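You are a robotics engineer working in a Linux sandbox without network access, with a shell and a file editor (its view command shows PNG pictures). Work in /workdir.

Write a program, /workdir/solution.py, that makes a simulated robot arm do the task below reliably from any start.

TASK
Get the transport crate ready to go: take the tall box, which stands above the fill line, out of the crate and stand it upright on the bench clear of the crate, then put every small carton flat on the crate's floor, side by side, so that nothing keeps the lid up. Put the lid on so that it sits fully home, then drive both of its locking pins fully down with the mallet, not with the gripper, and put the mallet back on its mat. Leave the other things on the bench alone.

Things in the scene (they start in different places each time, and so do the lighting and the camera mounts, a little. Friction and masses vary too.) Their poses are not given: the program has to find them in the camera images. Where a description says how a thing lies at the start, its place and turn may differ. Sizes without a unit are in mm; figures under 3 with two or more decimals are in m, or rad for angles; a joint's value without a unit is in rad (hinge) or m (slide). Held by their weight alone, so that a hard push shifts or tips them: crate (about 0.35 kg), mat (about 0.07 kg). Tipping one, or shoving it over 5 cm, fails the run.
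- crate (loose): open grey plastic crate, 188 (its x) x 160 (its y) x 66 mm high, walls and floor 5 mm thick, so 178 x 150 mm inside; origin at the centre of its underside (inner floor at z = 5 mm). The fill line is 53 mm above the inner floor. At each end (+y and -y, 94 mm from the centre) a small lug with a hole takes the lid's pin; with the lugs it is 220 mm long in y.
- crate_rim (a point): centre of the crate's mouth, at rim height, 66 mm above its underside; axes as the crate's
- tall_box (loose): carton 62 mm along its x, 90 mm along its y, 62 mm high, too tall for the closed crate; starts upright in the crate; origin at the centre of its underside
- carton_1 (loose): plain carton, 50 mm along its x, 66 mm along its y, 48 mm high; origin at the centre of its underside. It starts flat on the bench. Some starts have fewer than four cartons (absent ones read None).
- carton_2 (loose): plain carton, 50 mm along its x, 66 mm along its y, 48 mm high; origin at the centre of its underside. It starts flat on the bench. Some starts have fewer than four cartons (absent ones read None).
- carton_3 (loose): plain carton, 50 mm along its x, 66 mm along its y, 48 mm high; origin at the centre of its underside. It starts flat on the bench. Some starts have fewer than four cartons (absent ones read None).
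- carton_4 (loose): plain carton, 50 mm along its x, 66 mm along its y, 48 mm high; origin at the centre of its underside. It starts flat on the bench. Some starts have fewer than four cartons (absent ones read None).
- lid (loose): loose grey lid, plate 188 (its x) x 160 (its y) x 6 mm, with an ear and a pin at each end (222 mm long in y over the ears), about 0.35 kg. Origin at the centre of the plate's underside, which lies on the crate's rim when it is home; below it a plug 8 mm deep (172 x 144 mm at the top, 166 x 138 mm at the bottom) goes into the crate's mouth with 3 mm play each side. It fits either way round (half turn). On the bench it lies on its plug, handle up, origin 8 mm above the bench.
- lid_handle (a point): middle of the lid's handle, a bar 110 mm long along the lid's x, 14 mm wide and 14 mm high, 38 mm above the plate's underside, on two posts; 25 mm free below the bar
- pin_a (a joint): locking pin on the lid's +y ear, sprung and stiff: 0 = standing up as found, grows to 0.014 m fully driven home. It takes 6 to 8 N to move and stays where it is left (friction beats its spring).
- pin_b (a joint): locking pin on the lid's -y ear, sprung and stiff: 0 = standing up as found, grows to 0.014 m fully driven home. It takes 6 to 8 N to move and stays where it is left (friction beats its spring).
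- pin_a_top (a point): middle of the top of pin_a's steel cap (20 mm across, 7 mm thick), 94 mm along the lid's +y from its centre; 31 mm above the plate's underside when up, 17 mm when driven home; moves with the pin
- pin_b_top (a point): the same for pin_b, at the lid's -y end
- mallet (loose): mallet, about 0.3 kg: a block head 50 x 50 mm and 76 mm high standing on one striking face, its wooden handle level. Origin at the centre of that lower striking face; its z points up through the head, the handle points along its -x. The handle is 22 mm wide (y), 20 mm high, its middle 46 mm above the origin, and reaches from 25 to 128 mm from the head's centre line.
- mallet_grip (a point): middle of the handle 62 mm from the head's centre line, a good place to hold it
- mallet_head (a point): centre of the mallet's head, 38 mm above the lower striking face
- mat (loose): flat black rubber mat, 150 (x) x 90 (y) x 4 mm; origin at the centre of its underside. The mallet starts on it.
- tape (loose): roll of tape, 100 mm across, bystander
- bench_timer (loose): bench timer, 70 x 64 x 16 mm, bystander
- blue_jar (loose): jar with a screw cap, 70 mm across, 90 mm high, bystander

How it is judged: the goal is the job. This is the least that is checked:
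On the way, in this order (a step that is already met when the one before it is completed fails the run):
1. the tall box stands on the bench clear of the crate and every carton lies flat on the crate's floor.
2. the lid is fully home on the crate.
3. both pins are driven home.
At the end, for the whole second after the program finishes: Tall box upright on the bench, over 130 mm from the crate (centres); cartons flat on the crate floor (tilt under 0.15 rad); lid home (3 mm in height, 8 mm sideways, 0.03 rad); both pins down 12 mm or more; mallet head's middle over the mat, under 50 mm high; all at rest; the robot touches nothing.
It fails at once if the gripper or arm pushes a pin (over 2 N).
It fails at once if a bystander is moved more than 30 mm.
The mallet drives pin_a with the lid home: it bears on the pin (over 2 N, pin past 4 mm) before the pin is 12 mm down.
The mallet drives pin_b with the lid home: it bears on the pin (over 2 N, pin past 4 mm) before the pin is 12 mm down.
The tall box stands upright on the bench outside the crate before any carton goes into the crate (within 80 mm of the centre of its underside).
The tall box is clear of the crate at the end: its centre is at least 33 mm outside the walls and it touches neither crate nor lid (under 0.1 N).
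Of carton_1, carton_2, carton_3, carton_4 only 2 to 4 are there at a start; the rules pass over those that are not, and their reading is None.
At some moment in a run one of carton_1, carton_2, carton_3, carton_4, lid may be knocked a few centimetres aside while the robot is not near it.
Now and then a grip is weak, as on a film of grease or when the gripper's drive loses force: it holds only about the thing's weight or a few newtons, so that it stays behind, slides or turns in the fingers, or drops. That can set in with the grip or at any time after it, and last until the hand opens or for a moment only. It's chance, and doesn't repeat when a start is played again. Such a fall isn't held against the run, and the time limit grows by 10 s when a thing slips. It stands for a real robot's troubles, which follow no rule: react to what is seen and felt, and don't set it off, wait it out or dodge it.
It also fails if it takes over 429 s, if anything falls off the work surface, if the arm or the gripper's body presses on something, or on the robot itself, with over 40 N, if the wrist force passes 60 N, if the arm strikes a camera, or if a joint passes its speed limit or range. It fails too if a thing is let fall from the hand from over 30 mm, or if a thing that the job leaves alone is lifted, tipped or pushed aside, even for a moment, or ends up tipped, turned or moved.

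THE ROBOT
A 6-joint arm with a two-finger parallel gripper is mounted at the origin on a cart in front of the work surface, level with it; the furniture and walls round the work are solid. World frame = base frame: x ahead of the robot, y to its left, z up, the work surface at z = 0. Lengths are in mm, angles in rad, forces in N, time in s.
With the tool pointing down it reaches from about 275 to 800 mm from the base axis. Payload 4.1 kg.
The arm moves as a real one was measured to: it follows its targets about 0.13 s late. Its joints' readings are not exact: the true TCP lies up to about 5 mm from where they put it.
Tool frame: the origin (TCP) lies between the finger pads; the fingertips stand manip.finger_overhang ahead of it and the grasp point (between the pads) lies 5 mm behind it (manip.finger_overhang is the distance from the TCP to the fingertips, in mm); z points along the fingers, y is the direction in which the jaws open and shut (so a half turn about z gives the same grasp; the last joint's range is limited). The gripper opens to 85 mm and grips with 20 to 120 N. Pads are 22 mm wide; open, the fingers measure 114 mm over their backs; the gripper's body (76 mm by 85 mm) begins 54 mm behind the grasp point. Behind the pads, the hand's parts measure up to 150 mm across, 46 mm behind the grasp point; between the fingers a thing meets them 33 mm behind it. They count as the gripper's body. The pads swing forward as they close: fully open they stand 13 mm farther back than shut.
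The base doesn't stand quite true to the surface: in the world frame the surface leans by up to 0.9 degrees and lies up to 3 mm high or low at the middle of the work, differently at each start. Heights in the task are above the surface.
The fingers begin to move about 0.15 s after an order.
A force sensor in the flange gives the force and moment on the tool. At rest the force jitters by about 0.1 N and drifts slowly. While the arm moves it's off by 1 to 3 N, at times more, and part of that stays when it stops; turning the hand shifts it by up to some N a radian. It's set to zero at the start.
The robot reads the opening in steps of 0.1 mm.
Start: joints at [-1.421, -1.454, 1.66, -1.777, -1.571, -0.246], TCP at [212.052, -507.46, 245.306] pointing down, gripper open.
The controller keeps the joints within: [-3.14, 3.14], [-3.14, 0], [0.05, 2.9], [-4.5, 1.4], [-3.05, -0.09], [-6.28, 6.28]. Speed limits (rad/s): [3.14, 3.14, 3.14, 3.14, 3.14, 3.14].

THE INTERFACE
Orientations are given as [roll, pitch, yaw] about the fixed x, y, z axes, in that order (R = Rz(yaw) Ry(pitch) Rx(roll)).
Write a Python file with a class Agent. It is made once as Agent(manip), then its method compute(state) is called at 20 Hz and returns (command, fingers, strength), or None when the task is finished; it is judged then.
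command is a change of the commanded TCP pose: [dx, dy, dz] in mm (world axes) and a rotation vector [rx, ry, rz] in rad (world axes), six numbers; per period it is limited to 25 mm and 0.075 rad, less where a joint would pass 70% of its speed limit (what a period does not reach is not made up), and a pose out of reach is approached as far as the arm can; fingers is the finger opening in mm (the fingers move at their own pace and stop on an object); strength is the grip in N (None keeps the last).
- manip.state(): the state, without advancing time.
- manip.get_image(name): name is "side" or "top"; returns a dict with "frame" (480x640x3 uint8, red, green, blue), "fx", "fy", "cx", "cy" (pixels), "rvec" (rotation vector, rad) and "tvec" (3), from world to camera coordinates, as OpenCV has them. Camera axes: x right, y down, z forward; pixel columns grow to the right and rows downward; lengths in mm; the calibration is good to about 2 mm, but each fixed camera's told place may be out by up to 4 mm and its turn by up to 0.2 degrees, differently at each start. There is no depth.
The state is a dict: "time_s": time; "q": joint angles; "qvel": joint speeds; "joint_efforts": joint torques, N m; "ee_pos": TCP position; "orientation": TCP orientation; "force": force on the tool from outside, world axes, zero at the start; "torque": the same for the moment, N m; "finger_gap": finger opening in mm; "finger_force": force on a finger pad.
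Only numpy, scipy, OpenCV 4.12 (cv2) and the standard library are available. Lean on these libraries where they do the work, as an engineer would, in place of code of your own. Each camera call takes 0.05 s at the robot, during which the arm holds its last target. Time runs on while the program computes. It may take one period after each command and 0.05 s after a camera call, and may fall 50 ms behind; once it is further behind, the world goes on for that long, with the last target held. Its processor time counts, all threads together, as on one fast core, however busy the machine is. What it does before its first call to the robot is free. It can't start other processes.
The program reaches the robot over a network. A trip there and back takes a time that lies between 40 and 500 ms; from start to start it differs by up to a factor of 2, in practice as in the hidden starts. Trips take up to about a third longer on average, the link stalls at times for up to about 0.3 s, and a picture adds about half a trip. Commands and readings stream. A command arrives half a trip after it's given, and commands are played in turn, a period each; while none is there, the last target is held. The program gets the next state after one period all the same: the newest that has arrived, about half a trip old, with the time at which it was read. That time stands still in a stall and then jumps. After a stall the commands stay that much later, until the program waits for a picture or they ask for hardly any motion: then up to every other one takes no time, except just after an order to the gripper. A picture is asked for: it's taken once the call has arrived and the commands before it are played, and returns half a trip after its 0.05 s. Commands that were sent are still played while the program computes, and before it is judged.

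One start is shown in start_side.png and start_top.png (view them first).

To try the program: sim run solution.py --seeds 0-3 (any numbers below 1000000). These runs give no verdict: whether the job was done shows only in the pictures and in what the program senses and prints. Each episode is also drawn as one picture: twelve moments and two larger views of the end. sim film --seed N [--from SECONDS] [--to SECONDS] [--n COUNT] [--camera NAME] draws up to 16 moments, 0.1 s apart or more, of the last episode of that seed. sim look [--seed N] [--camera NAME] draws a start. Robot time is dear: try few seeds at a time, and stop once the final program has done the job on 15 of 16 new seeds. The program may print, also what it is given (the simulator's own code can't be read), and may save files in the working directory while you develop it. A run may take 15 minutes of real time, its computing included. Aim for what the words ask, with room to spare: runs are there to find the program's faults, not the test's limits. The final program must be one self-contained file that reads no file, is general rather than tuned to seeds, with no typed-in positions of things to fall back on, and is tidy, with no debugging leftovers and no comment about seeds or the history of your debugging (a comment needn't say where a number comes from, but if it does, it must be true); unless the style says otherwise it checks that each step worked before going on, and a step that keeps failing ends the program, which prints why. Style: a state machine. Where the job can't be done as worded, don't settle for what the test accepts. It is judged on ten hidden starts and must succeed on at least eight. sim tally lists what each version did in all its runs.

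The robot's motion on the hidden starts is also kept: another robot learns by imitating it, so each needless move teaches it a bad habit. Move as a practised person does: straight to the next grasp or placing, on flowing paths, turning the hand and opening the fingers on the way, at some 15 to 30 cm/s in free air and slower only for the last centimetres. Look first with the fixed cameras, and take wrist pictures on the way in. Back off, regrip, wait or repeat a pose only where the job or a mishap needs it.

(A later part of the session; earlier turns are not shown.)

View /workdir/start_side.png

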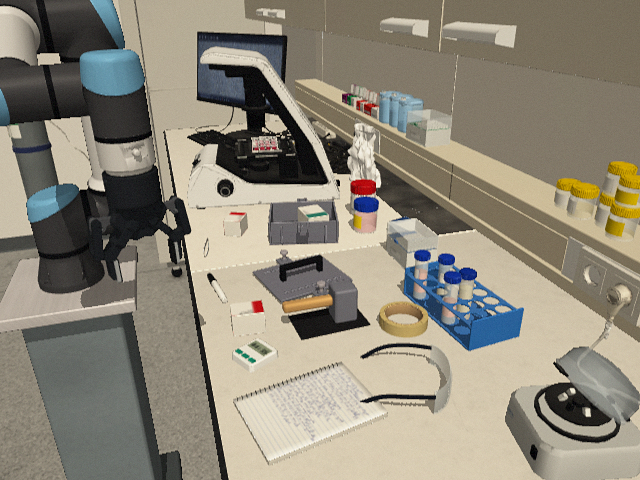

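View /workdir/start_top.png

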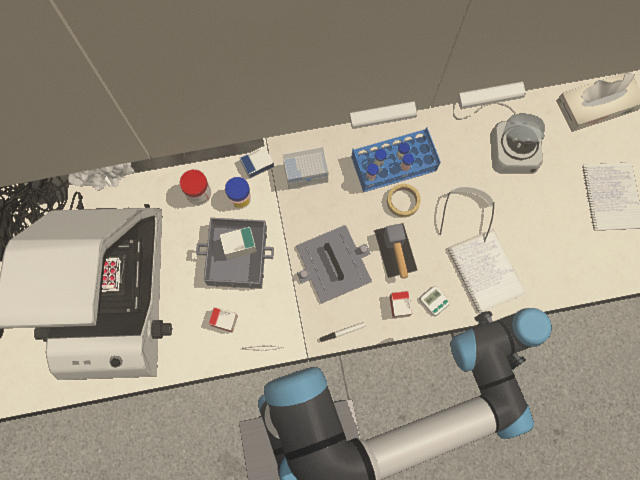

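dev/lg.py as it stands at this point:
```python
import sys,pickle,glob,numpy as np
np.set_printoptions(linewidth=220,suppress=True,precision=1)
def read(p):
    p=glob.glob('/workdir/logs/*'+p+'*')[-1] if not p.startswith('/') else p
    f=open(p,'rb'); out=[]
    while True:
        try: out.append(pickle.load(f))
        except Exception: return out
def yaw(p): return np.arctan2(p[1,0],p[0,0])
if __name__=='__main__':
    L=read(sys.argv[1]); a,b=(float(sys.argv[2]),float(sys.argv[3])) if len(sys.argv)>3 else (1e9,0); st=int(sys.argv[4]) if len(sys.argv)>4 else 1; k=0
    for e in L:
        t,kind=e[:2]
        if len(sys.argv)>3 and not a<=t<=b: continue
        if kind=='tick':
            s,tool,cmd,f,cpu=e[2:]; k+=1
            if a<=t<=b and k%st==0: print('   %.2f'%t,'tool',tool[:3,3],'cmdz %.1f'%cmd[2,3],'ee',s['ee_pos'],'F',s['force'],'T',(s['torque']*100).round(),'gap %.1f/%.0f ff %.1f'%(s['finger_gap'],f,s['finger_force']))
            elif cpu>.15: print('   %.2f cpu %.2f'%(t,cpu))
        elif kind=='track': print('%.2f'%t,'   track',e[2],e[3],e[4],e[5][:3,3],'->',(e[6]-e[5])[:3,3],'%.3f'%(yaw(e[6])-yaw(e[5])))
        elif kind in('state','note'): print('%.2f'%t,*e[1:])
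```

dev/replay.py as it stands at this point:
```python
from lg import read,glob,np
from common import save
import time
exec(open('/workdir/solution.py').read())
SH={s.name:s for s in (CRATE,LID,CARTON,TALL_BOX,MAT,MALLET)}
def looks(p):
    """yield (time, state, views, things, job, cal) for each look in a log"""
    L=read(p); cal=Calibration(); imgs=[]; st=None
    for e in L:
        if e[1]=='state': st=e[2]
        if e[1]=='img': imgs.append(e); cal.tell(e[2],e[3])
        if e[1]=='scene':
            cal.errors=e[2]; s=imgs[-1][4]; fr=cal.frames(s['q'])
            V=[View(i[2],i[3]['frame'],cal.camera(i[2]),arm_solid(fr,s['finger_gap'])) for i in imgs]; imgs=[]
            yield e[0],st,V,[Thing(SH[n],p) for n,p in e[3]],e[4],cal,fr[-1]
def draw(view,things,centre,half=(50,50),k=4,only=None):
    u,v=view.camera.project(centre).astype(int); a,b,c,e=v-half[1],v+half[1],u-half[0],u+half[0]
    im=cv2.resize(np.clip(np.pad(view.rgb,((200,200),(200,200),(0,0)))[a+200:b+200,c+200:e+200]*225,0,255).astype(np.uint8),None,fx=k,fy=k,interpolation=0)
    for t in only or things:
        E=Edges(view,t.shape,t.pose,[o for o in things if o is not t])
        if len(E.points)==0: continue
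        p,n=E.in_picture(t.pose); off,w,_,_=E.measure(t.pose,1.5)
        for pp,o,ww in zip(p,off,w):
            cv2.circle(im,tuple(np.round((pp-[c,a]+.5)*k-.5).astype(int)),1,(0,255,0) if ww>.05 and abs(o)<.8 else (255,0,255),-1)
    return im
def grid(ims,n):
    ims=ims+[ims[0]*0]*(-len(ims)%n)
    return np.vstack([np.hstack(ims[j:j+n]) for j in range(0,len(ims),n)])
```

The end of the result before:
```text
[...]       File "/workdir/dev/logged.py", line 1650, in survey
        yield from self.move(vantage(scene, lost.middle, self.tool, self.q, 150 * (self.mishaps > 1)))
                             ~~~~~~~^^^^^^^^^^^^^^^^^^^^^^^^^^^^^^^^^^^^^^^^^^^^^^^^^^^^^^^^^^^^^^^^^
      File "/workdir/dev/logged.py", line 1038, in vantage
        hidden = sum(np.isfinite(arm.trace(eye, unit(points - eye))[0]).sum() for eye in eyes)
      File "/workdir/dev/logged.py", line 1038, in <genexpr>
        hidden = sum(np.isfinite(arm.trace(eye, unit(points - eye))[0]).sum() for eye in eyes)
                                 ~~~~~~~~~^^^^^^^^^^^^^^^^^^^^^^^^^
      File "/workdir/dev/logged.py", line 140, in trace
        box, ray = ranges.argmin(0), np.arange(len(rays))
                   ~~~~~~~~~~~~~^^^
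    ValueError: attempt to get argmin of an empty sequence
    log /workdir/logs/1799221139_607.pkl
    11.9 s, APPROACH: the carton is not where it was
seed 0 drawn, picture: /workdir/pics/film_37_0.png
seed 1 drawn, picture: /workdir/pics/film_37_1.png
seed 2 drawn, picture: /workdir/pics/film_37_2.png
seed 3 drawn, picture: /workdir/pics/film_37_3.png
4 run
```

```bash
cd /workdir/dev; for l in 139_322 139_672; do python3 lg.py $l | grep -v 'state\|cpu'; done;  python3 lg.py 138_301 | tail -12; python3 lg.py 139_607 | tail -12
sed -i 's/\[View(i\[2\],i\[3\]\[.frame.\],cal.camera(i\[2\]),arm_solid(fr,s\[.finger_gap.\])) for i in imgs\]; imgs=\[\]/[View(i[2],i[3]["frame"],cal.camera(i[2]),arm_solid(fr,s["finger_gap"]),bd.get(i[2])) for i in imgs]; imgs=[]/' replay.py
python3 - <<'E'
s=open('replay.py').read()
s=s.replace("imgs=[]; st=None","imgs=[]; st=None; bd={}; sc0=Scene()").replace("[Thing(SH[n],p) for n,p in e[3]]","[Thing(SH[x[0]],*x[1:]) for x in e[3]]")
s=s.replace("            yield e[0]","""            if not bd:
                sc0.calibration=Calibration(); sc0.calibration.told=cal.told; sc0.calibration.errors=e[2]; sc0.discover(*V); bd=sc0.backdrops; looks.sc0=sc0
            yield e[0]""")
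s+='''
def scene_of(things,cal):
    import copy
    sc=copy.copy(looks.sc0); sc.calibration=cal
    sc.crate,sc.box,sc.lid,sc.mat,sc.mallet=things[:5]; sc.cartons=things[5:]
    return sc
'''
open('replay.py','w').write(s)
E
cat > show.py <<'E'
from replay import *
import sys
ims=[]
for a in sys.argv[1:]:
    p,t0=a.split('@'); t0=float(t0)
    for t,st,V,things,job,cal,tool in looks(p):
        if abs(t-t0)<.3:
            for v in V: ims.append(draw(v,things,tool[:3,3]*[1,1,.6],(90,70),5))
save('h',grid(ims,2))
E
export OMP_NUM_THREADS=1 OPENBLAS_NUM_THREADS=1; python3 show.py 138_301@20.5 139_607@11.9 139_672@36.5
```

View /workdir/pics/h.png

```text
5.42    track tall box ['side'] ok 0.90/87 [617.2 110.7   5. ] -> [0. 0. 0.] 0.000
6.77    track crate ['top'] ok 0.88/29 [597.3 105.3   0. ] -> [0. 0. 0.] 0.000
6.77    track lid ['top'] ok 0.96/89 [ 622.6 -224.2    8. ] -> [0. 0. 0.] 0.000
6.77    track mat ['top'] ok 0.93/30 [ 503.  -416.5    0. ] -> [0. 0. 0.] 0.000
6.77    track mallet ['top'] ok 0.90/41 [ 540.3 -416.1    4. ] -> [-0.2  0.1  0. ] 0.000
6.77    track carton ['top'] ok 0.00/0 [508. -16.   0.] -> [0. 0. 0.] 0.000
6.77    track carton ['top'] ok 0.93/59 [ 462.1 -287.3    0. ] -> [0. 0. 0.] 0.000
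6.77    track carton ['top'] ok 0.86/73 [ 415.7 -155.9    0. ] -> [0. 0. 0.] 0.000
6.77    track carton ['top'] ok 0.91/110 [418.6 182.2  -0. ] -> [0. 0. 0.] 0.000
9.22    track INHAND tall box [] 0.78/63 0.80/61 [392.1  39.9  36.2] -> [ 0.  -0.   0.9] 0.000
9.22    track carton ['side'] ok 0.95/140 [508.6 -16.3   0. ] -> [0. 0. 0.] 0.000
12.32    track carton ['side'] ok 0.84/73 [419.1 182.2  -0. ] -> [0. 0. 0.] 0.000
13.67    track crate ['top'] ok 0.83/107 [598.  105.3   0. ] -> [0. 0. 0.] 0.000
13.67    track lid ['top'] ok 0.96/89 [ 623.3 -224.5    8. ] -> [0. 0. 0.] 0.000
13.67    track mat ['top'] ok 0.93/30 [ 503.6 -417.1    0. ] -> [0. 0. 0.] 0.000
13.67    track mallet ['top'] ok 0.90/41 [ 540.8 -416.7    4. ] -> [0. 0. 0.] 0.000
13.67    track carton ['top'] ok 0.88/61 [508.6 -16.2   0. ] -> [0. 0. 0.] 0.000
13.67    track carton ['top'] ok 0.93/59 [ 462.6 -287.8    0. ] -> [0. 0. 0.] 0.000
13.67    track carton ['top'] ok 0.90/73 [ 416.2 -156.3    0. ] -> [0. 0. 0.] 0.000
13.67    track tall box ['top', 'side'] ok 0.66/100 0.56/161 0.58/145 0.70/108 [392.   40.1   0. ] -> [-0.7  0.9  0. ] 0.008
15.87    track INHAND carton [] 0.66/54 0.67/53 0.67/53 0.67/54 0.67/53 [640.7 132.2  83.2] -> [-0.   0.   0.9] 0.000
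20.19    track carton ['side'] ok 0.69/71 0.69/71 0.68/70 [ 416.2 -156.2    0. ] -> [0. 0. 0.] 0.000
21.59    track crate ['top'] ok 0.85/118 [598.  105.4   0. ] -> [0. 0. 0.] 0.000
21.59    track tall box ['top'] ok 0.91/128 [391.4  41.    0. ] -> [-0.2 -0.9  0. ] -0.008
21.59    track lid ['top'] ok 0.95/81 [ 623.3 -224.5    8. ] -> [0. 0. 0.] 0.000
21.59    track mat ['top'] ok 0.93/30 [ 503.6 -417.     0. ] -> [0. 0. 0.] 0.000
21.59    track mallet ['top'] ok 0.90/41 [ 540.7 -416.6    4. ] -> [ 0.1 -0.   0. ] 0.001
21.59    track carton ['top'] ok 0.88/63 [508.6 -16.2   0. ] -> [0. 0. 0.] 0.000
21.59    track carton ['top'] ok 0.92/56 [ 462.6 -287.7    0. ] -> [0. 0. 0.] 0.000
21.59    track carton ['top', 'side'] ok 0.88/206 0.91/198 [640.6 132.1   5. ] -> [-0.1  0.2  0. ] -0.005
24.05    track INHAND carton [] 0.82/48 0.84/52 [623.3  61.9  83.1] -> [-0.   0.   0.3] 0.000
28.49    track carton ['side'] ok 0.85/113 [ 462.6 -287.7    0. ] -> [0. 0. 0.] 0.000
28.49    track lid ['side'] ok 0.73/87 0.73/85 0.44/75 [ 623.2 -224.5    8. ] -> [0. 0. 0.] 0.000
29.92    track crate ['top'] ok 0.86/118 [598.1 105.5   0. ] -> [0. 0. 0.] 0.000
29.92    track tall box ['top'] ok 0.93/92 [391.3  40.2   0. ] -> [0. 0. 0.] 0.000
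29.92    track lid ['top'] ok 0.96/81 [ 623.4 -224.4    8. ] -> [0. 0. 0.] 0.000
29.92    track mat ['top'] ok 0.88/16 [ 503.8 -417.     0. ] -> [0. 0. 0.] 0.000
29.92    track mallet ['top'] ok 0.90/37 [ 541.  -416.6    4. ] -> [0. 0. 0.] 0.000
29.92    track carton ['top'] ok 0.88/62 [508.7 -16.1   0. ] -> [0. 0. 0.] 0.000
29.92    track carton ['top'] ok 0.87/126 [640.6 132.4   5. ] -> [0. 0. 0.] 0.000
29.92    track carton ['top', 'side'] ok 0.94/78 0.96/76 [623.4  62.    5. ] -> [-0.5 -0.4  0. ] -0.012
33.03    track INHAND carton [] 0.77/50 0.78/51 [572.7 149.   83.2] -> [-0.  -0.   1.2] 0.000
37.28    track carton ['side'] ok 0.85/140 [508.7 -16.1   0. ] -> [0. 0. 0.] 0.000
38.79    track crate ['top'] ok 0.88/66 [598.1 105.5   0. ] -> [0. 0. 0.] 0.000
38.79    track tall box ['top'] ok 0.89/107 [391.3  40.2   0. ] -> [0. 0. 0.] 0.000
38.79    track lid ['top'] ok 0.96/89 [ 623.4 -224.4    8. ] -> [0. 0. 0.] 0.000
38.79    track mat ['top'] ok 0.93/30 [ 503.8 -417.    -0. ] -> [0. 0. 0.] 0.000
38.79    track mallet ['top'] ok 0.90/41 [ 540.9 -416.5    4. ] -> [0. 0. 0.] 0.000
38.79    track carton ['top'] ok 0.92/50 [622.9  61.6   5. ] -> [0. 0. 0.] 0.000
38.79    track carton ['top'] ok 0.87/126 [640.6 132.4   5. ] -> [0. 0. 0.] 0.000
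38.79    track carton ['top', 'side'] ok 0.97/106 0.97/105 [572.8 149.    5. ] -> [-0.3  0.6  0. ] -0.016
41.64    track INHAND carton [] 0.89/44 0.82/49 [555.5  78.7  83. ] -> [-0.  -0.   0.6] 0.000
45.69    track lid ['side'] ok 0.68/89 0.69/90 0.31/81 [ 623.5 -224.5    8. ] -> [0. 0. 0.] 0.000
47.26    track crate ['top'] ok 0.87/117 [598.1 105.6   0. ] -> [0. 0. 0.] 0.000
47.26    track tall box ['top'] ok 0.85/11 [391.3  40.4   0. ] -> [0. 0. 0.] 0.000
47.26    track mat ['top'] ok 0.90/18 [ 503.8 -416.9   -0. ] -> [0. 0. 0.] 0.000
47.26    track mallet ['top'] ok 0.88/29 [ 541.  -416.4    4. ] -> [0. 0. 0.] 0.000
47.26    track carton ['top'] ok 0.82/79 [572.5 149.7   5. ] -> [-13.1   2.6   0. ] -0.028
47.26    track carton ['top'] ok 0.94/72 [623.   61.7   5. ] -> [0. 0. 0.] 0.000
47.26    track carton ['top'] ok 0.20/126 0.80/76 0.76/88 [640.6 132.5   5. ] -> [-32.4   4.    0. ] -0.034
47.26    track carton ['top', 'side'] ok 0.96/82 0.97/86 [555.5  78.8   5. ] -> [-0.7 -0.4  0. ] -0.012
49.86    track INHAND lid [] 0.61/49 0.64/49 0.64/49 0.65/49 0.54/45 [598.2 105.6  91. ] -> [-0.   0.  -0.1] 0.000
54.27    track mallet ['side'] ok 0.87/40 [ 541.  -416.5    4. ] -> [0. 0. 0.] 0.000
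55.67    track crate ['top'] ok 0.93/63 [598.3 105.6   0. ] -> [0. 0. 0.] 0.000
55.67    track tall box ['top'] ok 0.90/128 [391.4  40.4   0. ] -> [0. 0. 0.] 0.000
55.67    track mat ['top'] ok 0.74/6 [ 503.9 -416.8   -0. ] -> [0. 0. 0.] 0.000
55.67    track carton ['top'] ok 0.00/0 [554.9  78.5   5. ] -> [0. 0. 0.] 0.000
55.67    track carton ['top'] ok 0.00/0 [559.5 152.4   5. ] -> [0. 0. 0.] 0.000
55.67    track carton ['top'] ok 0.00/0 [623.1  61.7   5. ] -> [0. 0. 0.] 0.000
55.67    track carton ['top'] ok 0.00/0 [608.4 136.5   5. ] -> [0. 0. 0.] 0.000
55.67    track lid ['top', 'side'] ok 0.87/65 0.85/50 [598.3 105.6  66. ] -> [ 0.9 -0.6  0. ] -0.002
58.88    track INHAND mallet [] 0.85/27 0.82/26 [576.6  13.7 140.4] -> [-0.  -0.   0.9] 0.000
58.88    track lid ['side'] ok 0.71/54 0.74/57 0.46/54 [599.2 105.   66. ] -> [0. 0. 0.] 0.000
63.38    track INHAND mallet [] 0.84/28 0.84/28 [621.9 196.2 141.7] -> [ 0.   0.  -0.2] 0.000
63.38    track lid ['side'] ok 0.77/63 [599.2 104.9  66. ] -> [0. 0. 0.] 0.000
69.41    track INHAND mallet [] 0.82/40 0.80/39 [ 541.  -416.5   72.6] -> [0.  0.  1.4] 0.000
72.20    track tall box ['side'] ok 0.87/100 [391.5  40.3   0. ] -> [0. 0. 0.] 0.000
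72.20    track lid ['side'] ok 0.75/6 [599.2 104.9  66. ] -> [0. 0. 0.] 0.000
72.20    track mallet ['side'] ok 0.87/44 [ 541.1 -416.5    4. ] -> [-0.7 -1.8  0. ] -0.019
72.20 note the crate is packed, closed and locked, and the mallet is on its mat
4.03    track tall box ['side'] ok 0.88/65 [ 468.5 -240.     5. ] -> [0. 0. 0.] 0.000
5.31    track crate ['top'] ok 0.84/52 [ 489.9 -240.5    0. ] -> [0. 0. 0.] 0.000
5.31    track lid ['top'] ok 0.94/90 [497.6 160.    8. ] -> [0. 0. 0.] 0.000
5.31    track mat ['top'] ok 0.95/42 [ 505.6 -434.4    0. ] -> [0. 0. 0.] 0.000
5.31    track mallet ['top'] ok 0.90/33 [ 475.5 -434.     4. ] -> [0. 0. 0.] 0.000
5.31    track carton ['top'] ok 0.86/67 [473.   -8.5   0. ] -> [0. 0. 0.] 0.000
5.31    track carton ['top'] ok 0.92/23 [ 325.2 -387.4    0. ] -> [0. 0. 0.] 0.000
7.62    track INHAND tall box [] 0.82/56 0.82/56 [ 663.8 -184.1   34.5] -> [-0.   0.  -0.2] 0.000
10.93    track carton ['side'] ok 0.72/72 0.71/72 0.71/73 [472.9  -8.8   0. ] -> [0. 0. 0.] 0.000
10.93    track lid ['side'] ok 0.71/69 0.71/69 0.36/57 [497.6 159.6   8. ] -> [0. 0. 0.] 0.000
12.36    track crate ['top'] ok 0.83/119 [ 489.8 -240.9    0. ] -> [0. 0. 0.] 0.000
12.36    track lid ['top'] ok 0.92/73 [497.4 159.7   8. ] -> [0. 0. 0.] 0.000
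12.36    track mat ['top'] ok 0.95/42 [ 505.4 -434.8    0. ] -> [0. 0. 0.] 0.000
12.36    track mallet ['top'] ok 0.89/33 [ 475.4 -434.5    4. ] -> [0. 0. 0.] 0.000
12.36    track carton ['top'] ok 0.93/60 [ 325.  -387.9    0. ] -> [0. 0. 0.] 0.000
12.36    track tall box ['top', 'side'] ok 0.92/143 0.93/142 [ 664.  -184.3    0. ] -> [-0.8 -0.   0. ] 0.003
14.46    track INHAND carton [] 0.93/54 0.93/54 [ 523.9 -233.2   83.1] -> [0.  0.  1.3] 0.000
18.32    track carton ['side'] ok 0.82/118 [ 324.9 -387.8    0. ] -> [0. 0. 0.] 0.000
19.61    track crate ['top'] ok 0.85/141 [ 489.8 -240.8    0. ] -> [0. 0. 0.] 0.000
19.61    track tall box ['top'] ok 0.90/73 [ 663.2 -184.2    0. ] -> [0. 0. 0.] 0.000
19.61    track lid ['top'] ok 0.94/90 [497.5 159.8   8. ] -> [0. 0. 0.] 0.000
19.61    track mat ['top'] ok 0.95/40 [ 505.5 -434.7    0. ] -> [0. 0. 0.] 0.000
19.61    track mallet ['top'] ok 0.89/33 [ 475.5 -434.4    4. ] -> [0. 0. 0.] 0.000
19.61    track carton ['top', 'side'] ok 0.95/138 0.95/137 [ 524.  -233.1    5. ] -> [-1.2 -0.1  0. ] -0.016
22.01    track INHAND carton [] 0.89/53 0.89/53 [ 455.6 -248.5   83. ] -> [ 0.  -0.   1.2] 0.000
26.29    track lid ['side'] ok 0.77/99 [497.4 159.9   8. ] -> [0. 0. 0.] 0.000
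27.66    track crate ['top'] ok 0.85/141 [ 489.9 -240.8    0. ] -> [0. 0. 0.] 0.000
27.66    track tall box ['top'] ok 0.90/73 [ 663.3 -184.2    0. ] -> [0. 0. 0.] 0.000
27.66    track mat ['top'] ok 0.95/42 [ 505.6 -434.7    0. ] -> [0. 0. 0.] 0.000
27.66    track mallet ['top'] ok 0.89/33 [ 475.5 -434.4    4. ] -> [0. 0. 0.] 0.000
27.66    track carton ['top'] ok 0.92/71 [ 522.8 -233.2    5. ] -> [0. 0. 0.] 0.000
27.66    track carton ['top', 'side'] ok 0.96/136 0.96/135 [ 455.7 -248.5    5. ] -> [-1.2  0.9  0. ] -0.009
30.43    track INHAND lid [] 0.78/64 0.79/66 [ 489.8 -240.8   91. ] -> [0.  0.  0.4] 0.000
33.36    track mallet ['side'] ok 0.86/32 [ 475.6 -434.5    4. ] -> [0. 0. 0.] 0.000
34.69    track crate ['top'] ok 0.90/62 [ 489.9 -240.9    0. ] -> [0. 0. 0.] 0.000
34.69    track tall box ['top'] ok 0.89/73 [ 663.4 -184.3    0. ] -> [0. 0. 0.] 0.000
34.69    track mat ['top'] ok 0.76/6 [ 505.6 -434.8    0. ] -> [0. 0. 0.] 0.000
34.69    track carton ['top'] ok 0.00/0 [ 522.9 -233.3    5. ] -> [0. 0. 0.] 0.000
34.69    track carton ['top'] ok 0.00/0 [ 454.6 -247.6    5. ] -> [0. 0. 0.] 0.000
34.69    track lid ['top', 'side'] ok 0.83/123 0.83/117 [ 489.9 -240.9   66. ] -> [-0.4 -0.2  0. ] -0.009
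36.50    track INHAND mallet [] 0.60/39 0.88/40 [ 509.3 -333.   138.2] -> [ 2.9 -0.5 -5.9] -0.000
36.50 note the mallet has shifted in the fingers
36.50    track lid ['side'] ok 0.69/56 0.70/55 0.26/53 [ 489.5 -241.1   66. ] -> [0. 0. 0.] 0.000
37.62    track INHAND mallet [] 0.90/38 0.89/38 [ 509.3 -333.   136.8] -> [ 0.  -0.   0.1] 0.000
37.62    track lid ['side'] ok 0.70/54 0.70/55 0.28/53 [ 489.5 -241.1   66. ] -> [0. 0. 0.] 0.000
42.27    track INHAND mallet [] 0.88/42 0.89/42 [ 469.7 -149.2  138.9] -> [ 0.  -0.   0.9] 0.000
42.27    track lid ['side'] ok 0.77/72 [ 489.5 -241.1   66. ] -> [0. 0. 0.] 0.000
46.85    track INHAND mallet [] 0.78/26 0.77/25 [ 475.5 -434.5   70.8] -> [ 0.1 -0.   0.9] 0.000
49.57    track tall box ['side'] ok 0.85/15 [ 663.5 -184.3    0. ] -> [0. 0. 0.] 0.000
49.57    track lid ['side'] ok 0.64/67 0.64/67 0.28/57 [ 489.6 -241.2   66. ] -> [0. 0. 0.] 0.000
49.57    track mallet ['side'] ok 0.90/34 [ 475.6 -434.5    4. ] -> [ 0.6 -1.4  0. ] 0.002
49.57 note the crate is packed, closed and locked, and the mallet is on its mat
15.99    track INHAND carton [] 0.84/50 0.84/50 [671.1 173.1  83.3] -> [-0.   0.   0.5] 0.000
15.99 state set_down carton
17.39 state choose carton
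17.39 state approach carton
   17.39 cpu 0.18
20.48    track carton ['side'] ok 0.91/109 [ 463.8 -159.5    0. ] -> [0. 0. 0.] 0.000
20.48    track lid ['side'] ok 0.73/94 0.73/94 0.42/90 [ 622.4 -188.3    8. ] -> [0. 0. 0.] 0.000
20.48    track carton ['side'] LOST 0.54/73 0.54/73 0.54/74 [ 419.6 -273.2    0. ] -> [0. 0. 0.] 0.000
20.48 note APPROACH: the carton is not where it was
20.48 state recover carton
   20.48 cpu 0.31
20.68 state survey carton
8.45    track INHAND tall box [] 0.83/105 0.85/104 [679.8 -80.2  35.6] -> [-0.  0. -0.] 0.000
8.45 state set_down tall box
   8.45 cpu 0.73
9.51 state choose tall box
9.51 state approach carton
   9.51 cpu 0.16
11.88    track carton ['side'] LOST 0.54/61 0.55/61 0.50/52 [ 444.5 -147.9    0. ] -> [0. 0. 0.] 0.000
11.88 note APPROACH: the carton is not where it was
11.88 state recover carton
   11.88 cpu 0.15
13.22    track carton ['top', 'side'] LOST 0.54/63 0.56/61 0.49/52 [ 444.4 -148.     0. ] -> [0. 0. 0.] 0.000
13.22 state survey carton
Traceback (most recent call last):
  File "/workdir/dev/show.py", line 8, in <module>
    for v in V: ims.append(draw(v,things,tool[:3,3]*[1,1,.6],(90,70),5))
                           ~~~~^^^^^^^^^^^^^^^^^^^^^^^^^^^^^^^^^^^^^^^^
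  File "/workdir/dev/replay.py", line 24, in draw
    p,n=E.in_picture(t.pose); off,w,_,_=E.measure(t.pose,1.5)
                              ^^^^^^^^^
ValueError: not enough values to unpack (expected 4, got 3)
```

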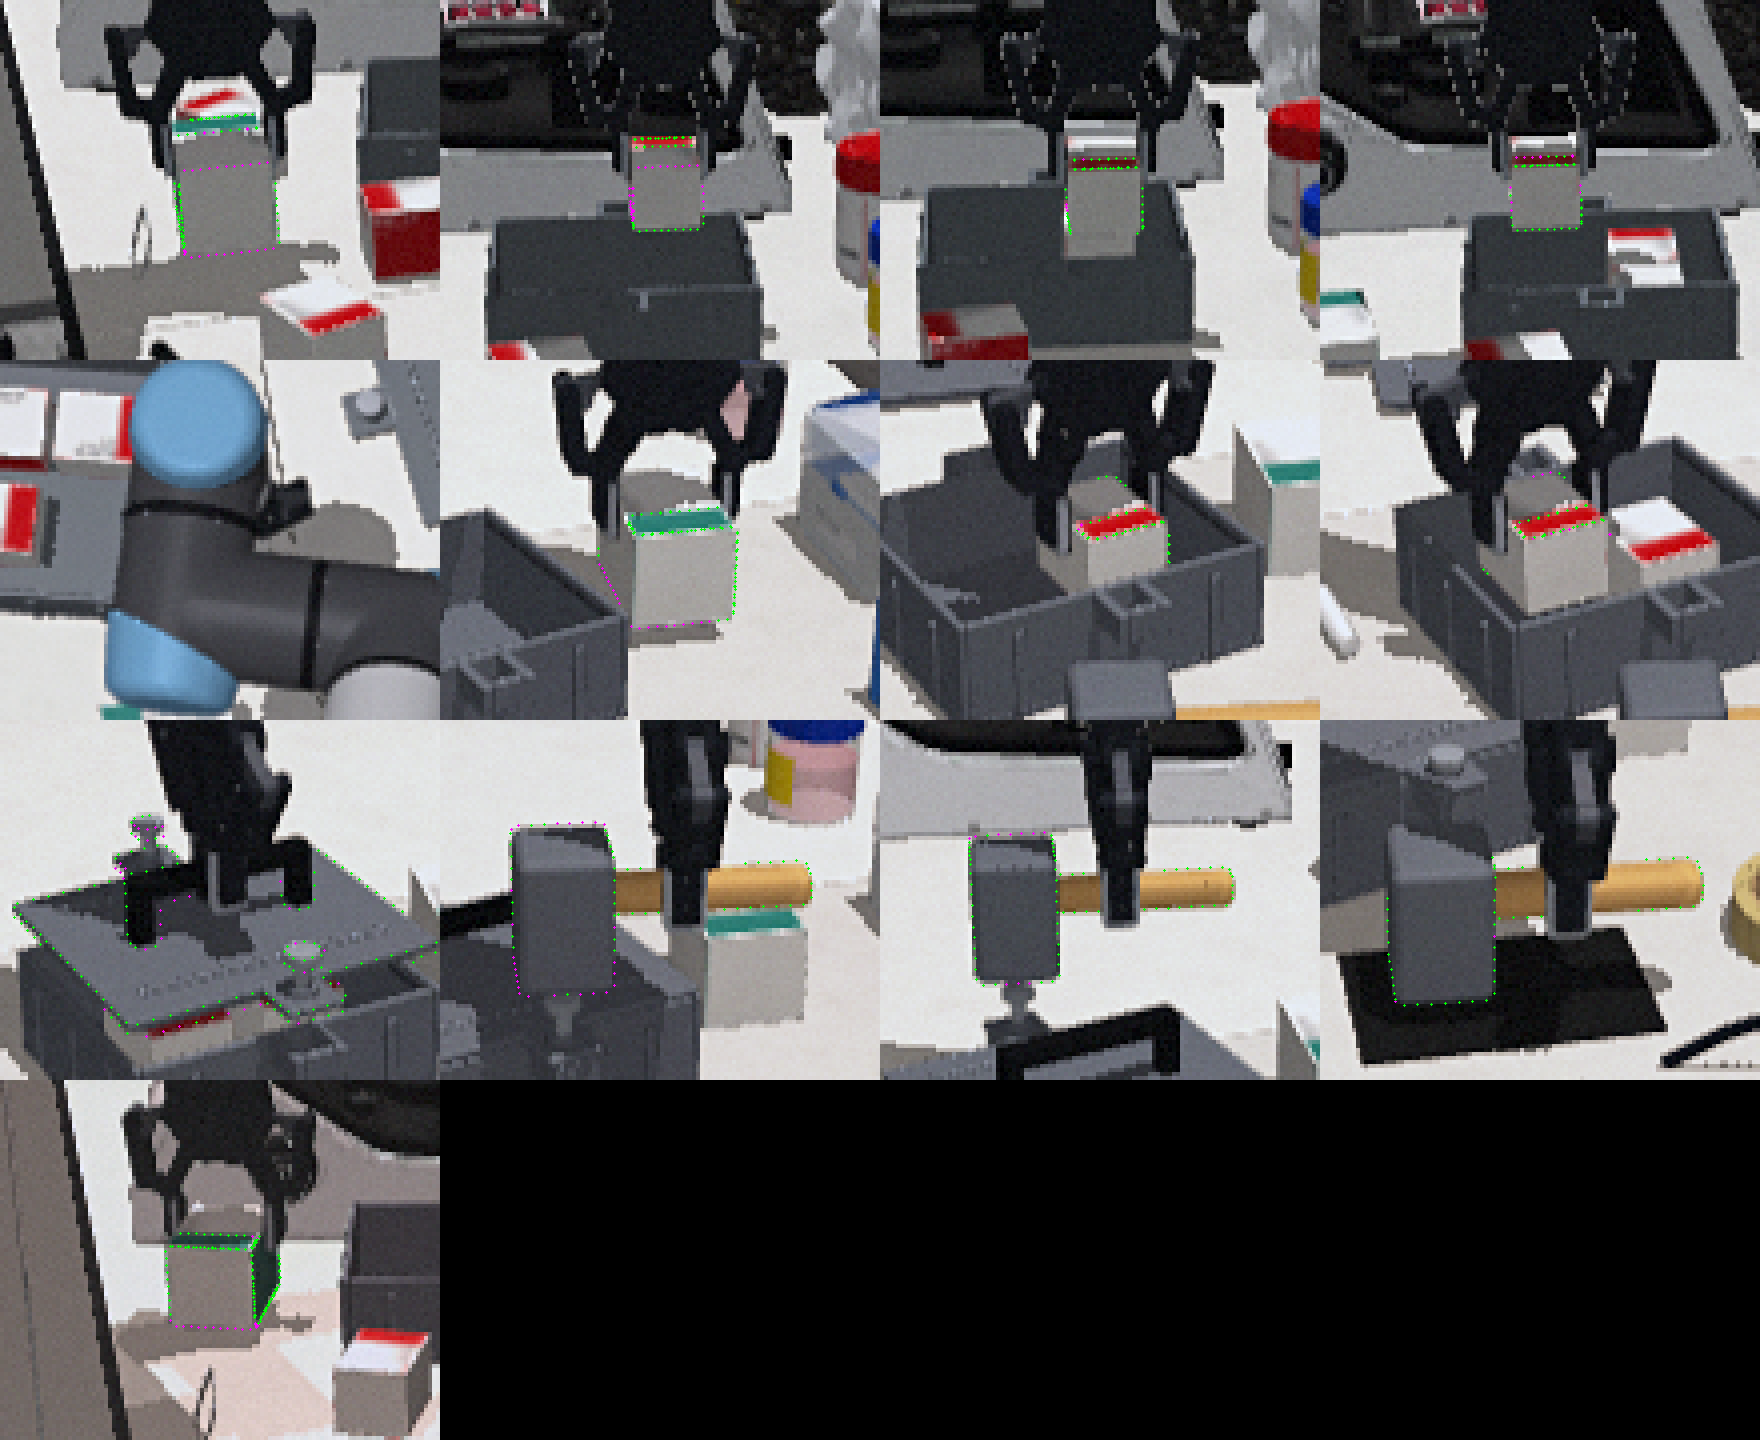

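```bash
cd /workdir/dev; sed -i 's/off,w,_,_=E.measure/off,w,_=E.measure/' replay.py; export OMP_NUM_THREADS=1 OPENBLAS_NUM_THREADS=1; python3 show.py 138_301@20.5 139_607@11.9 139_672@36.5 139_322@45.7
```

View /workdir/pics/h.png

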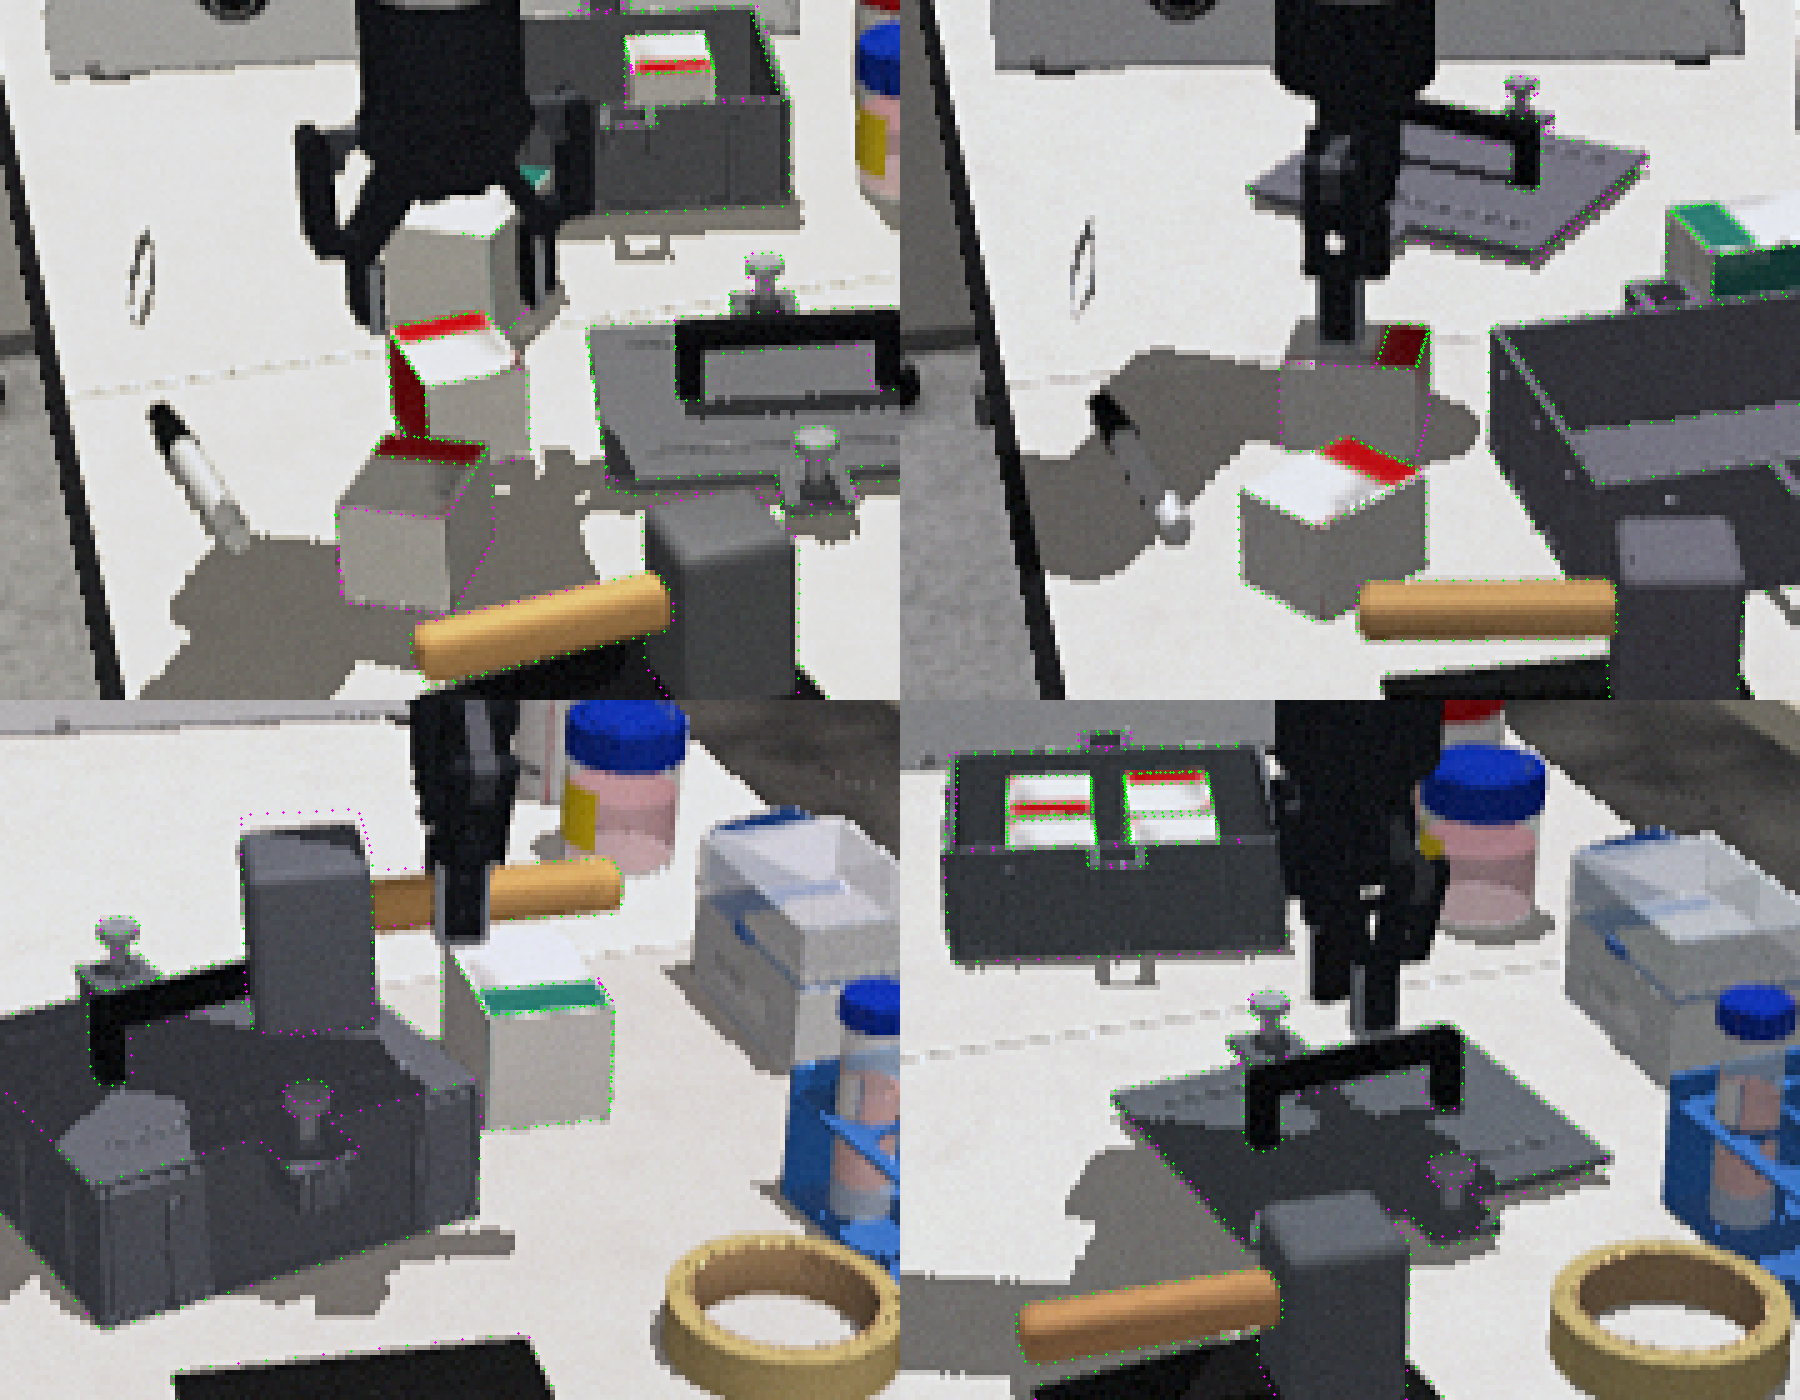

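```bash
cd /workdir/dev; cat > t_touch.py <<'E'
from lg import *
import sys
for p in ('051_356','051_876','051_114'):
    L=read(p); t0=[e[0] for e in L if e[1]=='state' and e[2]=='set_down'][0]
    T=[e for e in L if e[1]=='tick' and e[0]>t0]; f0=T[2][2]['force'][2]
    print(p,[(round(float(e[2]['ee_pos'][2]+e[3][2,3]-e[4][2,3]-50.4),1),round(float(e[2]['force'][2]-f0),1)) for e in T[14:70:4]])
for p in ('139_322','139_672'):
    L=read(p)
    for e in L:
        if e[1]=='state' and e[2]=='set_down':
            T=[x for x in L if x[1]=='tick' and x[0]>e[0]]; k=next(i for i,x in enumerate(T) if x[2]['finger_force']<5); f0=T[2][2]['force'][2]
            print(p,e[3],[round(float(x[2]['force'][2]-f0),1) for x in T[k-6:k+3]])
E
python3 t_touch.py;  python3 lg.py 139_672 36.4 46 3 | cut -c1-150
```

```text
051_356 [(6.2, -0.2), (2.6, -0.1), (2.5, 0.1), (2.5, 0.3), (2.4, 2.5), (2.3, 4.8), (2.3, 7.5), (2.2, 10.1), (2.2, 13.4), (2.1, 16.2), (2.1, 18.9), (2.0, 21.8), (2.0, 24.9), (1.9, 27.2)]
051_876 [(4.1, -0.8), (2.6, -0.4), (2.5, -0.8), (2.5, -0.4), (2.3, -0.5), (2.0, -0.5), (1.7, -0.6), (1.4, -0.5), (1.1, -0.4), (0.8, -0.2), (0.5, 2.0), (0.5, 7.0), (0.4, 11.9), (0.4, 16.8)]
051_114 [(9.5, -0.1), (3.2, -0.9), (2.6, -0.2), (2.6, -0.1), (2.5, -0.2), (2.2, -0.3), (1.9, -0.2), (1.6, -0.3), (1.3, -0.4), (1.1, 2.6), (1.0, 8.3), (1.0, 14.2), (0.9, 19.3), (0.9, 25.0)]
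139_322 tall box [-0.5, -0.3, -0.7, -0.3, 0.1, 0.2, 1.7, 1.8, 1.8]
139_322 carton [0.7, -0.6, 0.1, -0.2, -0.1, -0.1, 0.8, 1.0, 1.0]
139_322 carton [0.1, -0.1, -0.2, 0.4, -0.1, 0.4, 1.4, 1.2, 1.4]
139_322 carton [-0.9, -0.2, -0.4, -0.1, 0.4, 0.2, 1.2, 1.1, 1.0]
139_322 carton [-0.6, -0.2, -0.2, 0.1, 0.1, 0.2, 1.0, 0.9, 0.8]
139_322 lid [0.5, 0.5, 0.5, 0.2, 0.1, 0.2, 4.2, 3.8, 3.8]
139_322 mallet [0.1, -0.3, 0.1, -0.0, 0.3, -0.0, 3.4, 3.4, 3.2]
139_672 tall box [-0.6, -0.7, -0.6, -0.3, 0.2, 0.1, 1.6, 1.9, 1.7]
139_672 carton [-0.8, -0.9, -0.3, -0.1, -0.1, 0.0, 1.0, 0.6, 0.9]
139_672 carton [-0.8, -0.4, -0.3, -0.2, -0.3, -0.1, 0.7, 0.5, 0.6]
139_672 lid [-0.3, 0.1, -0.0, -0.6, 0.2, 0.4, 4.3, 4.3, 4.3]
139_672 mallet [-0.1, -0.1, -0.1, 0.1, 0.1, 0.3, 3.9, 3.5, 3.7]
36.50    track INHAND mallet [] 0.60/39 0.88/40 [ 509.3 -333.   138.2] -> [ 2.9 -0.5 -5.9] -0.000
36.50 note the mallet has shifted in the fingers
36.50    track lid ['side'] ok 0.69/56 0.70/55 0.26/53 [ 489.5 -241.1   66. ] -> [0. 0. 0.] 0.000
36.50 state drive_pin mallet
   36.50 cpu 0.29
   36.75 tool [ 570.2 -344.5  189.3] cmdz 193.0 ee [ 570.9 -343.4  186.6] F [-9.7  4.2 -2.8] T [  1. -13.   2.] gap 20.8/0 ff 63.8
   36.89 tool [ 570.2 -344.5  189.7] cmdz 193.5 ee [ 570.9 -343.4  186.6] F [-9.8  4.3 -3. ] T [ -0. -14.  -1.] gap 20.8/0 ff 63.8
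   37.05 tool [ 570.2 -344.5  184.1] cmdz 187.9 ee [ 570.8 -343.4  187.4] F [-10.1   4.2  -3.7] T [  1. -12.   2.] gap 20.8/0 ff 63.8
37.62    track INHAND mallet [] 0.90/38 0.89/38 [ 509.3 -333.   136.8] -> [ 0.  -0.   0.1] 0.000
37.62    track lid ['side'] ok 0.70/54 0.70/55 0.28/53 [ 489.5 -241.1   66. ] -> [0. 0. 0.] 0.000
   37.62 tool [ 570.2 -344.6  183.1] cmdz 186.9 ee [ 570.9 -343.4  194. ] F [-9.7  4.9 -2.3] T [  0. -14.   2.] gap 20.8/0 ff 63.9
   37.88 tool [ 570.2 -344.6  173.5] cmdz 177.3 ee [ 570.9 -343.4  187.6] F [-9.   4.5 -2.5] T [ -2. -26.  -0.] gap 20.8/0 ff 63.9
   38.02 tool [ 570.2 -344.6  160.1] cmdz 163.8 ee [ 570.9 -343.4  187.5] F [-9.4  4.4 -2.4] T [ -1. -26.   0.] gap 20.8/0 ff 63.9
   38.18 tool [ 570.2 -344.6  151.7] cmdz 155.5 ee [ 570.9 -343.5  183.9] F [-8.9  4.9 -2.5] T [ -1. -25.   0.] gap 20.8/0 ff 63.9
   38.33 tool [ 570.2 -344.6  148.2] cmdz 151.9 ee [ 570.9 -343.6  173.3] F [-9.5  4.  -2.4] T [  0. -26.   1.] gap 20.8/0 ff 63.9
   38.48 tool [ 570.2 -344.6  145.2] cmdz 148.9 ee [ 570.8 -343.6  162. ] F [-9.2  4.7 -2.7] T [ -3. -27.   1.] gap 20.8/0 ff 63.9
   38.63 tool [ 570.2 -344.6  142.2] cmdz 145.9 ee [ 570.7 -343.6  154.5] F [-9.1  5.  -3. ] T [ -1. -27.  -0.] gap 20.8/0 ff 63.9
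   38.78 tool [ 570.2 -344.6  139.2] cmdz 142.9 ee [ 570.7 -343.7  150.9] F [-9.2  4.6 -2.3] T [ -1. -27.   0.] gap 20.8/0 ff 63.9
   38.92 tool [ 570.2 -344.6  136.2] cmdz 139.9 ee [ 570.7 -343.7  148.1] F [-9.3  4.4 -2.7] T [ -2. -26.   0.] gap 20.8/0 ff 63.9
   39.08 tool [ 570.2 -344.6  133.2] cmdz 136.9 ee [ 570.8 -343.8  145.4] F [-9.7  5.7  3.2] T [37. 18. -7.] gap 20.8/0 ff 64.7
   39.23 tool [ 570.2 -344.6  130.3] cmdz 134.0 ee [ 570.8 -343.8  142.6] F [-9.3  5.9  4.4] T [41. 21. -8.] gap 20.8/0 ff 64.8
   39.38 tool [ 570.2 -344.6  128.9] cmdz 132.7 ee [ 570.8 -343.8  139.7] F [-9.1  5.9  4.2] T [43. 24. -8.] gap 20.8/0 ff 64.8
   39.53 tool [ 570.2 -344.6  128.4] cmdz 132.2 ee [ 570.8 -343.8  136.5] F [-9.5  5.7  4.8] T [44. 26. -9.] gap 20.8/0 ff 64.8
   39.67 tool [ 570.2 -344.6  128.2] cmdz 132.0 ee [ 570.8 -343.9  134.2] F [-9.5  6.   5. ] T [44. 26. -9.] gap 20.8/0 ff 64.9
   39.83 tool [ 570.2 -344.6  128. ] cmdz 131.7 ee [ 570.8 -343.9  132.9] F [-9.7  6.1  4.8] T [49. 28. -8.] gap 20.8/0 ff 64.9
   39.98 tool [ 570.2 -344.6  127.8] cmdz 131.5 ee [ 570.9 -343.9  132.7] F [-9.4  6.2  7.2] T [ 61.  37. -11.] gap 20.8/0 ff 65.2
40.13 state drive_pin mallet
   40.13 tool [ 570.2 -344.6  127.7] cmdz 131.5 ee [ 570.9 -343.9  132.6] F [-9.1  6.4  8.7] T [ 66.  42. -12.] gap 20.8/0 ff 65.4
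   40.28 tool [ 570.2 -344.6  135.4] cmdz 139.2 ee [ 571.  -343.9  132.5] F [-9.1  6.6  9.9] T [ 73.  48. -13.] gap 20.8/0 ff 65.6
   40.42 tool [ 570.2 -344.6  159.8] cmdz 163.6 ee [ 571.  -344.   132.4] F [-8.8  6.7 11. ] T [ 79.  54. -17.] gap 20.8/0 ff 65.7
   40.58 tool [ 569.6 -341.9  190.8] cmdz 194.5 ee [ 570.7 -343.8  133.1] F [-10.3   4.7  -0.1] T [15. 18. -1.] gap 20.8/0 ff 64.3
   40.73 tool [ 566.2 -326.   219. ] cmdz 222.6 ee [ 570.6 -343.6  143.5] F [-9.5  4.  -5.2] T [ -4. -30.  -0.] gap 20.8/0 ff 63.8
   40.87 tool [ 559.5 -294.8  232.2] cmdz 235.7 ee [ 570.8 -343.4  167.4] F [-9.6  4.3 -3. ] T [ -4. -30.  -1.] gap 20.8/0 ff 63.8
   41.03 tool [ 551.7 -258.7  233.3] cmdz 236.5 ee [ 569.7 -337.2  201. ] F [-8.2  3.9 -3. ] T [-23. -34.   3.] gap 20.8/0 ff 64.0
   41.17 tool [ 543.9 -222.5  232. ] cmdz 235.0 ee [ 565.9 -318.6  224.4] F [-8.1  3.1 -2.4] T [-17. -28.   2.] gap 20.8/0 ff 64.0
   41.33 tool [ 536.5 -188.4  217.5] cmdz 220.3 ee [ 558.8 -284.7  235.1] F [-9.   4.1 -1.4] T [ -5. -26.   1.] gap 20.8/0 ff 64.0
   41.48 tool [ 531.9 -166.8  195.4] cmdz 198.1 ee [ 551.1 -248.8  236.1] F [-9.4  3.4 -1.6] T [ -1. -26.   1.] gap 20.8/0 ff 64.0
   41.63 tool [ 530.6 -160.8  186.4] cmdz 189.1 ee [ 543.4 -213.   231.6] F [-9.3  3.9 -3.3] T [  4. -24.   1.] gap 20.8/0 ff 64.0
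   41.77 tool [ 530.6 -160.7  186.3] cmdz 188.9 ee [ 537.3 -185.   216.6] F [-9.4  5.5 -2.3] T [ 14. -23.  -1.] gap 20.8/0 ff 64.0
42.27    track INHAND mallet [] 0.88/42 0.89/42 [ 469.7 -149.2  138.9] -> [ 0.  -0.   0.9] 0.000
42.27    track lid ['side'] ok 0.77/72 [ 489.5 -241.1   66. ] -> [0. 0. 0.] 0.000
   42.37 tool [ 530.6 -160.8  179.9] cmdz 182.6 ee [ 531.2 -159.7  188.7] F [-9.5  4.4 -2.4] T [ -1. -27.  -0.] gap 20.8/0 ff 64.0
   42.52 tool [ 530.6 -160.8  165.7] cmdz 168.3 ee [ 531.2 -159.8  188.7] F [-9.3  4.3 -2.5] T [ -0. -28.   0.] gap 20.8/0 ff 64.0
   42.67 tool [ 530.6 -160.8  154.9] cmdz 157.6 ee [ 531.3 -159.8  187.1] F [-9.8  4.5 -1.9] T [ -2. -25.   0.] gap 20.8/0 ff 64.0
   42.83 tool [ 530.6 -160.8  149.5] cmdz 152.2 ee [ 531.3 -159.9  178.6] F [-9.3  4.3 -2.3] T [ -2. -26.   0.] gap 20.8/0 ff 64.0
   42.98 tool [ 530.6 -160.8  146.5] cmdz 149.2 ee [ 531.1 -159.9  165.5] F [-9.1  4.4 -2.6] T [ -2. -28.   1.] gap 20.8/0 ff 64.0
   43.12 tool [ 530.6 -160.8  143.5] cmdz 146.2 ee [ 531.  -159.9  156.1] F [-10.4   4.7  -2.9] T [ -3. -28.   0.] gap 20.8/0 ff 64.0
   43.27 tool [ 530.6 -160.8  140.5] cmdz 143.2 ee [ 531.  -160.   151.4] F [-9.6  4.3 -2.6] T [ -2. -26.  -1.] gap 20.8/0 ff 64.0
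   43.42 tool [ 530.6 -160.8  137.5] cmdz 140.2 ee [ 531.  -160.   148.3] F [-9.3  4.5 -2.5] T [ -2. -27.  -0.] gap 20.8/0 ff 64.0
   43.57 tool [ 530.6 -160.8  134.5] cmdz 137.2 ee [ 531.2 -160.1  145.8] F [-9.5  5.   3.4] T [26. 21. -3.] gap 20.8/0 ff 64.7
   43.72 tool [ 530.6 -160.8  131.5] cmdz 134.2 ee [ 531.2 -160.1  142.9] F [-9.   5.1  4.1] T [28. 25. -6.] gap 20.8/0 ff 64.8
   43.88 tool [ 530.6 -160.8  129.3] cmdz 132.0 ee [ 531.2 -160.2  139.7] F [-9.4  4.8  4.5] T [33. 28. -5.] gap 20.8/0 ff 64.8
   44.02 tool [ 530.6 -160.8  128.6] cmdz 131.2 ee [ 531.2 -160.2  136.7] F [-9.2  5.5  5. ] T [34. 32. -5.] gap 20.8/0 ff 64.9
   44.17 tool [ 530.6 -160.8  128.3] cmdz 131.0 ee [ 531.2 -160.2  134. ] F [-9.2  5.4  5.2] T [36. 31. -5.] gap 20.8/0 ff 64.9
44.27 state carry mallet
   44.33 tool [ 530.6 -160.8  129.2] cmdz 131.9 ee [ 531.5 -160.3  132.6] F [-8.3  6.  13.5] T [ 72.  60. -11.] gap 20.8/0 ff 66.1
   44.47 tool [ 530.6 -160.8  142.3] cmdz 144.9 ee [ 531.6 -160.4  132.3] F [-8.3  6.8 17.1] T [ 88.  85. -14.] gap 20.8/0 ff 66.6
   44.62 tool [ 530.6 -160.9  170.4] cmdz 173.0 ee [ 531.7 -160.4  132.3] F [-7.9  6.3 18.2] T [ 93.  95. -15.] gap 20.8/0 ff 66.8
   44.77 tool [ 530.7 -167.5  201.4] cmdz 204.1 ee [ 531.  -160.1  134.5] F [-9.   4.6 -5.4] T [ -5. -42.   1.] gap 20.8/0 ff 63.8
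   44.92 tool [ 531.2 -191.   225.6] cmdz 228.4 ee [ 530.9 -159.9  150.2] F [-9.3  4.7 -4.9] T [ -2. -30.   1.] gap 20.8/0 ff 63.9
   45.08 tool [ 532.  -227.4  233.2] cmdz 236.2 ee [ 531.4 -161.2  180.1] F [-10.3   5.3  -3.2] T [ 11. -29.  -1.] gap 20.8/0 ff 63.9
   45.22 tool [ 532.7 -265.4  233.3] cmdz 236.6 ee [ 531.9 -171.   208.4] F [-9.9  5.4 -2.8] T [ 18. -26.  -2.] gap 20.8/0 ff 63.9
   45.37 tool [ 533.5 -303.4  233.2] cmdz 236.7 ee [ 532.6 -196.9  229.1] F [-9.3  5.6 -0.9] T [  9. -24.  -2.] gap 20.8/0 ff 63.9
   45.52 tool [ 534.3 -341.4  225.7] cmdz 229.5 ee [ 533.4 -232.7  235.6] F [-10.3   4.7  -2.7] T [  1. -24.  -1.] gap 20.8/0 ff 63.9
   45.67 tool [ 535.  -379.4  201.6] cmdz 205.7 ee [ 534.1 -272.5  236.4] F [-9.7  4.3 -3.1] T [ -2. -27.   0.] gap 20.8/0 ff 63.9
   45.82 tool [ 535.8 -415.7  170.6] cmdz 175.0 ee [ 534.9 -308.4  235.5] F [-9.4  4.7 -2.1] T [ -2. -25.   0.] gap 20.8/0 ff 63.9
   45.98 tool [ 536.3 -439.3  140.4] cmdz 145.0 ee [ 535.8 -348.7  223.7] F [-8.3  3.7 -1.7] T [ -1. -26.  -0.] gap 20.8/0 ff 63.9
```

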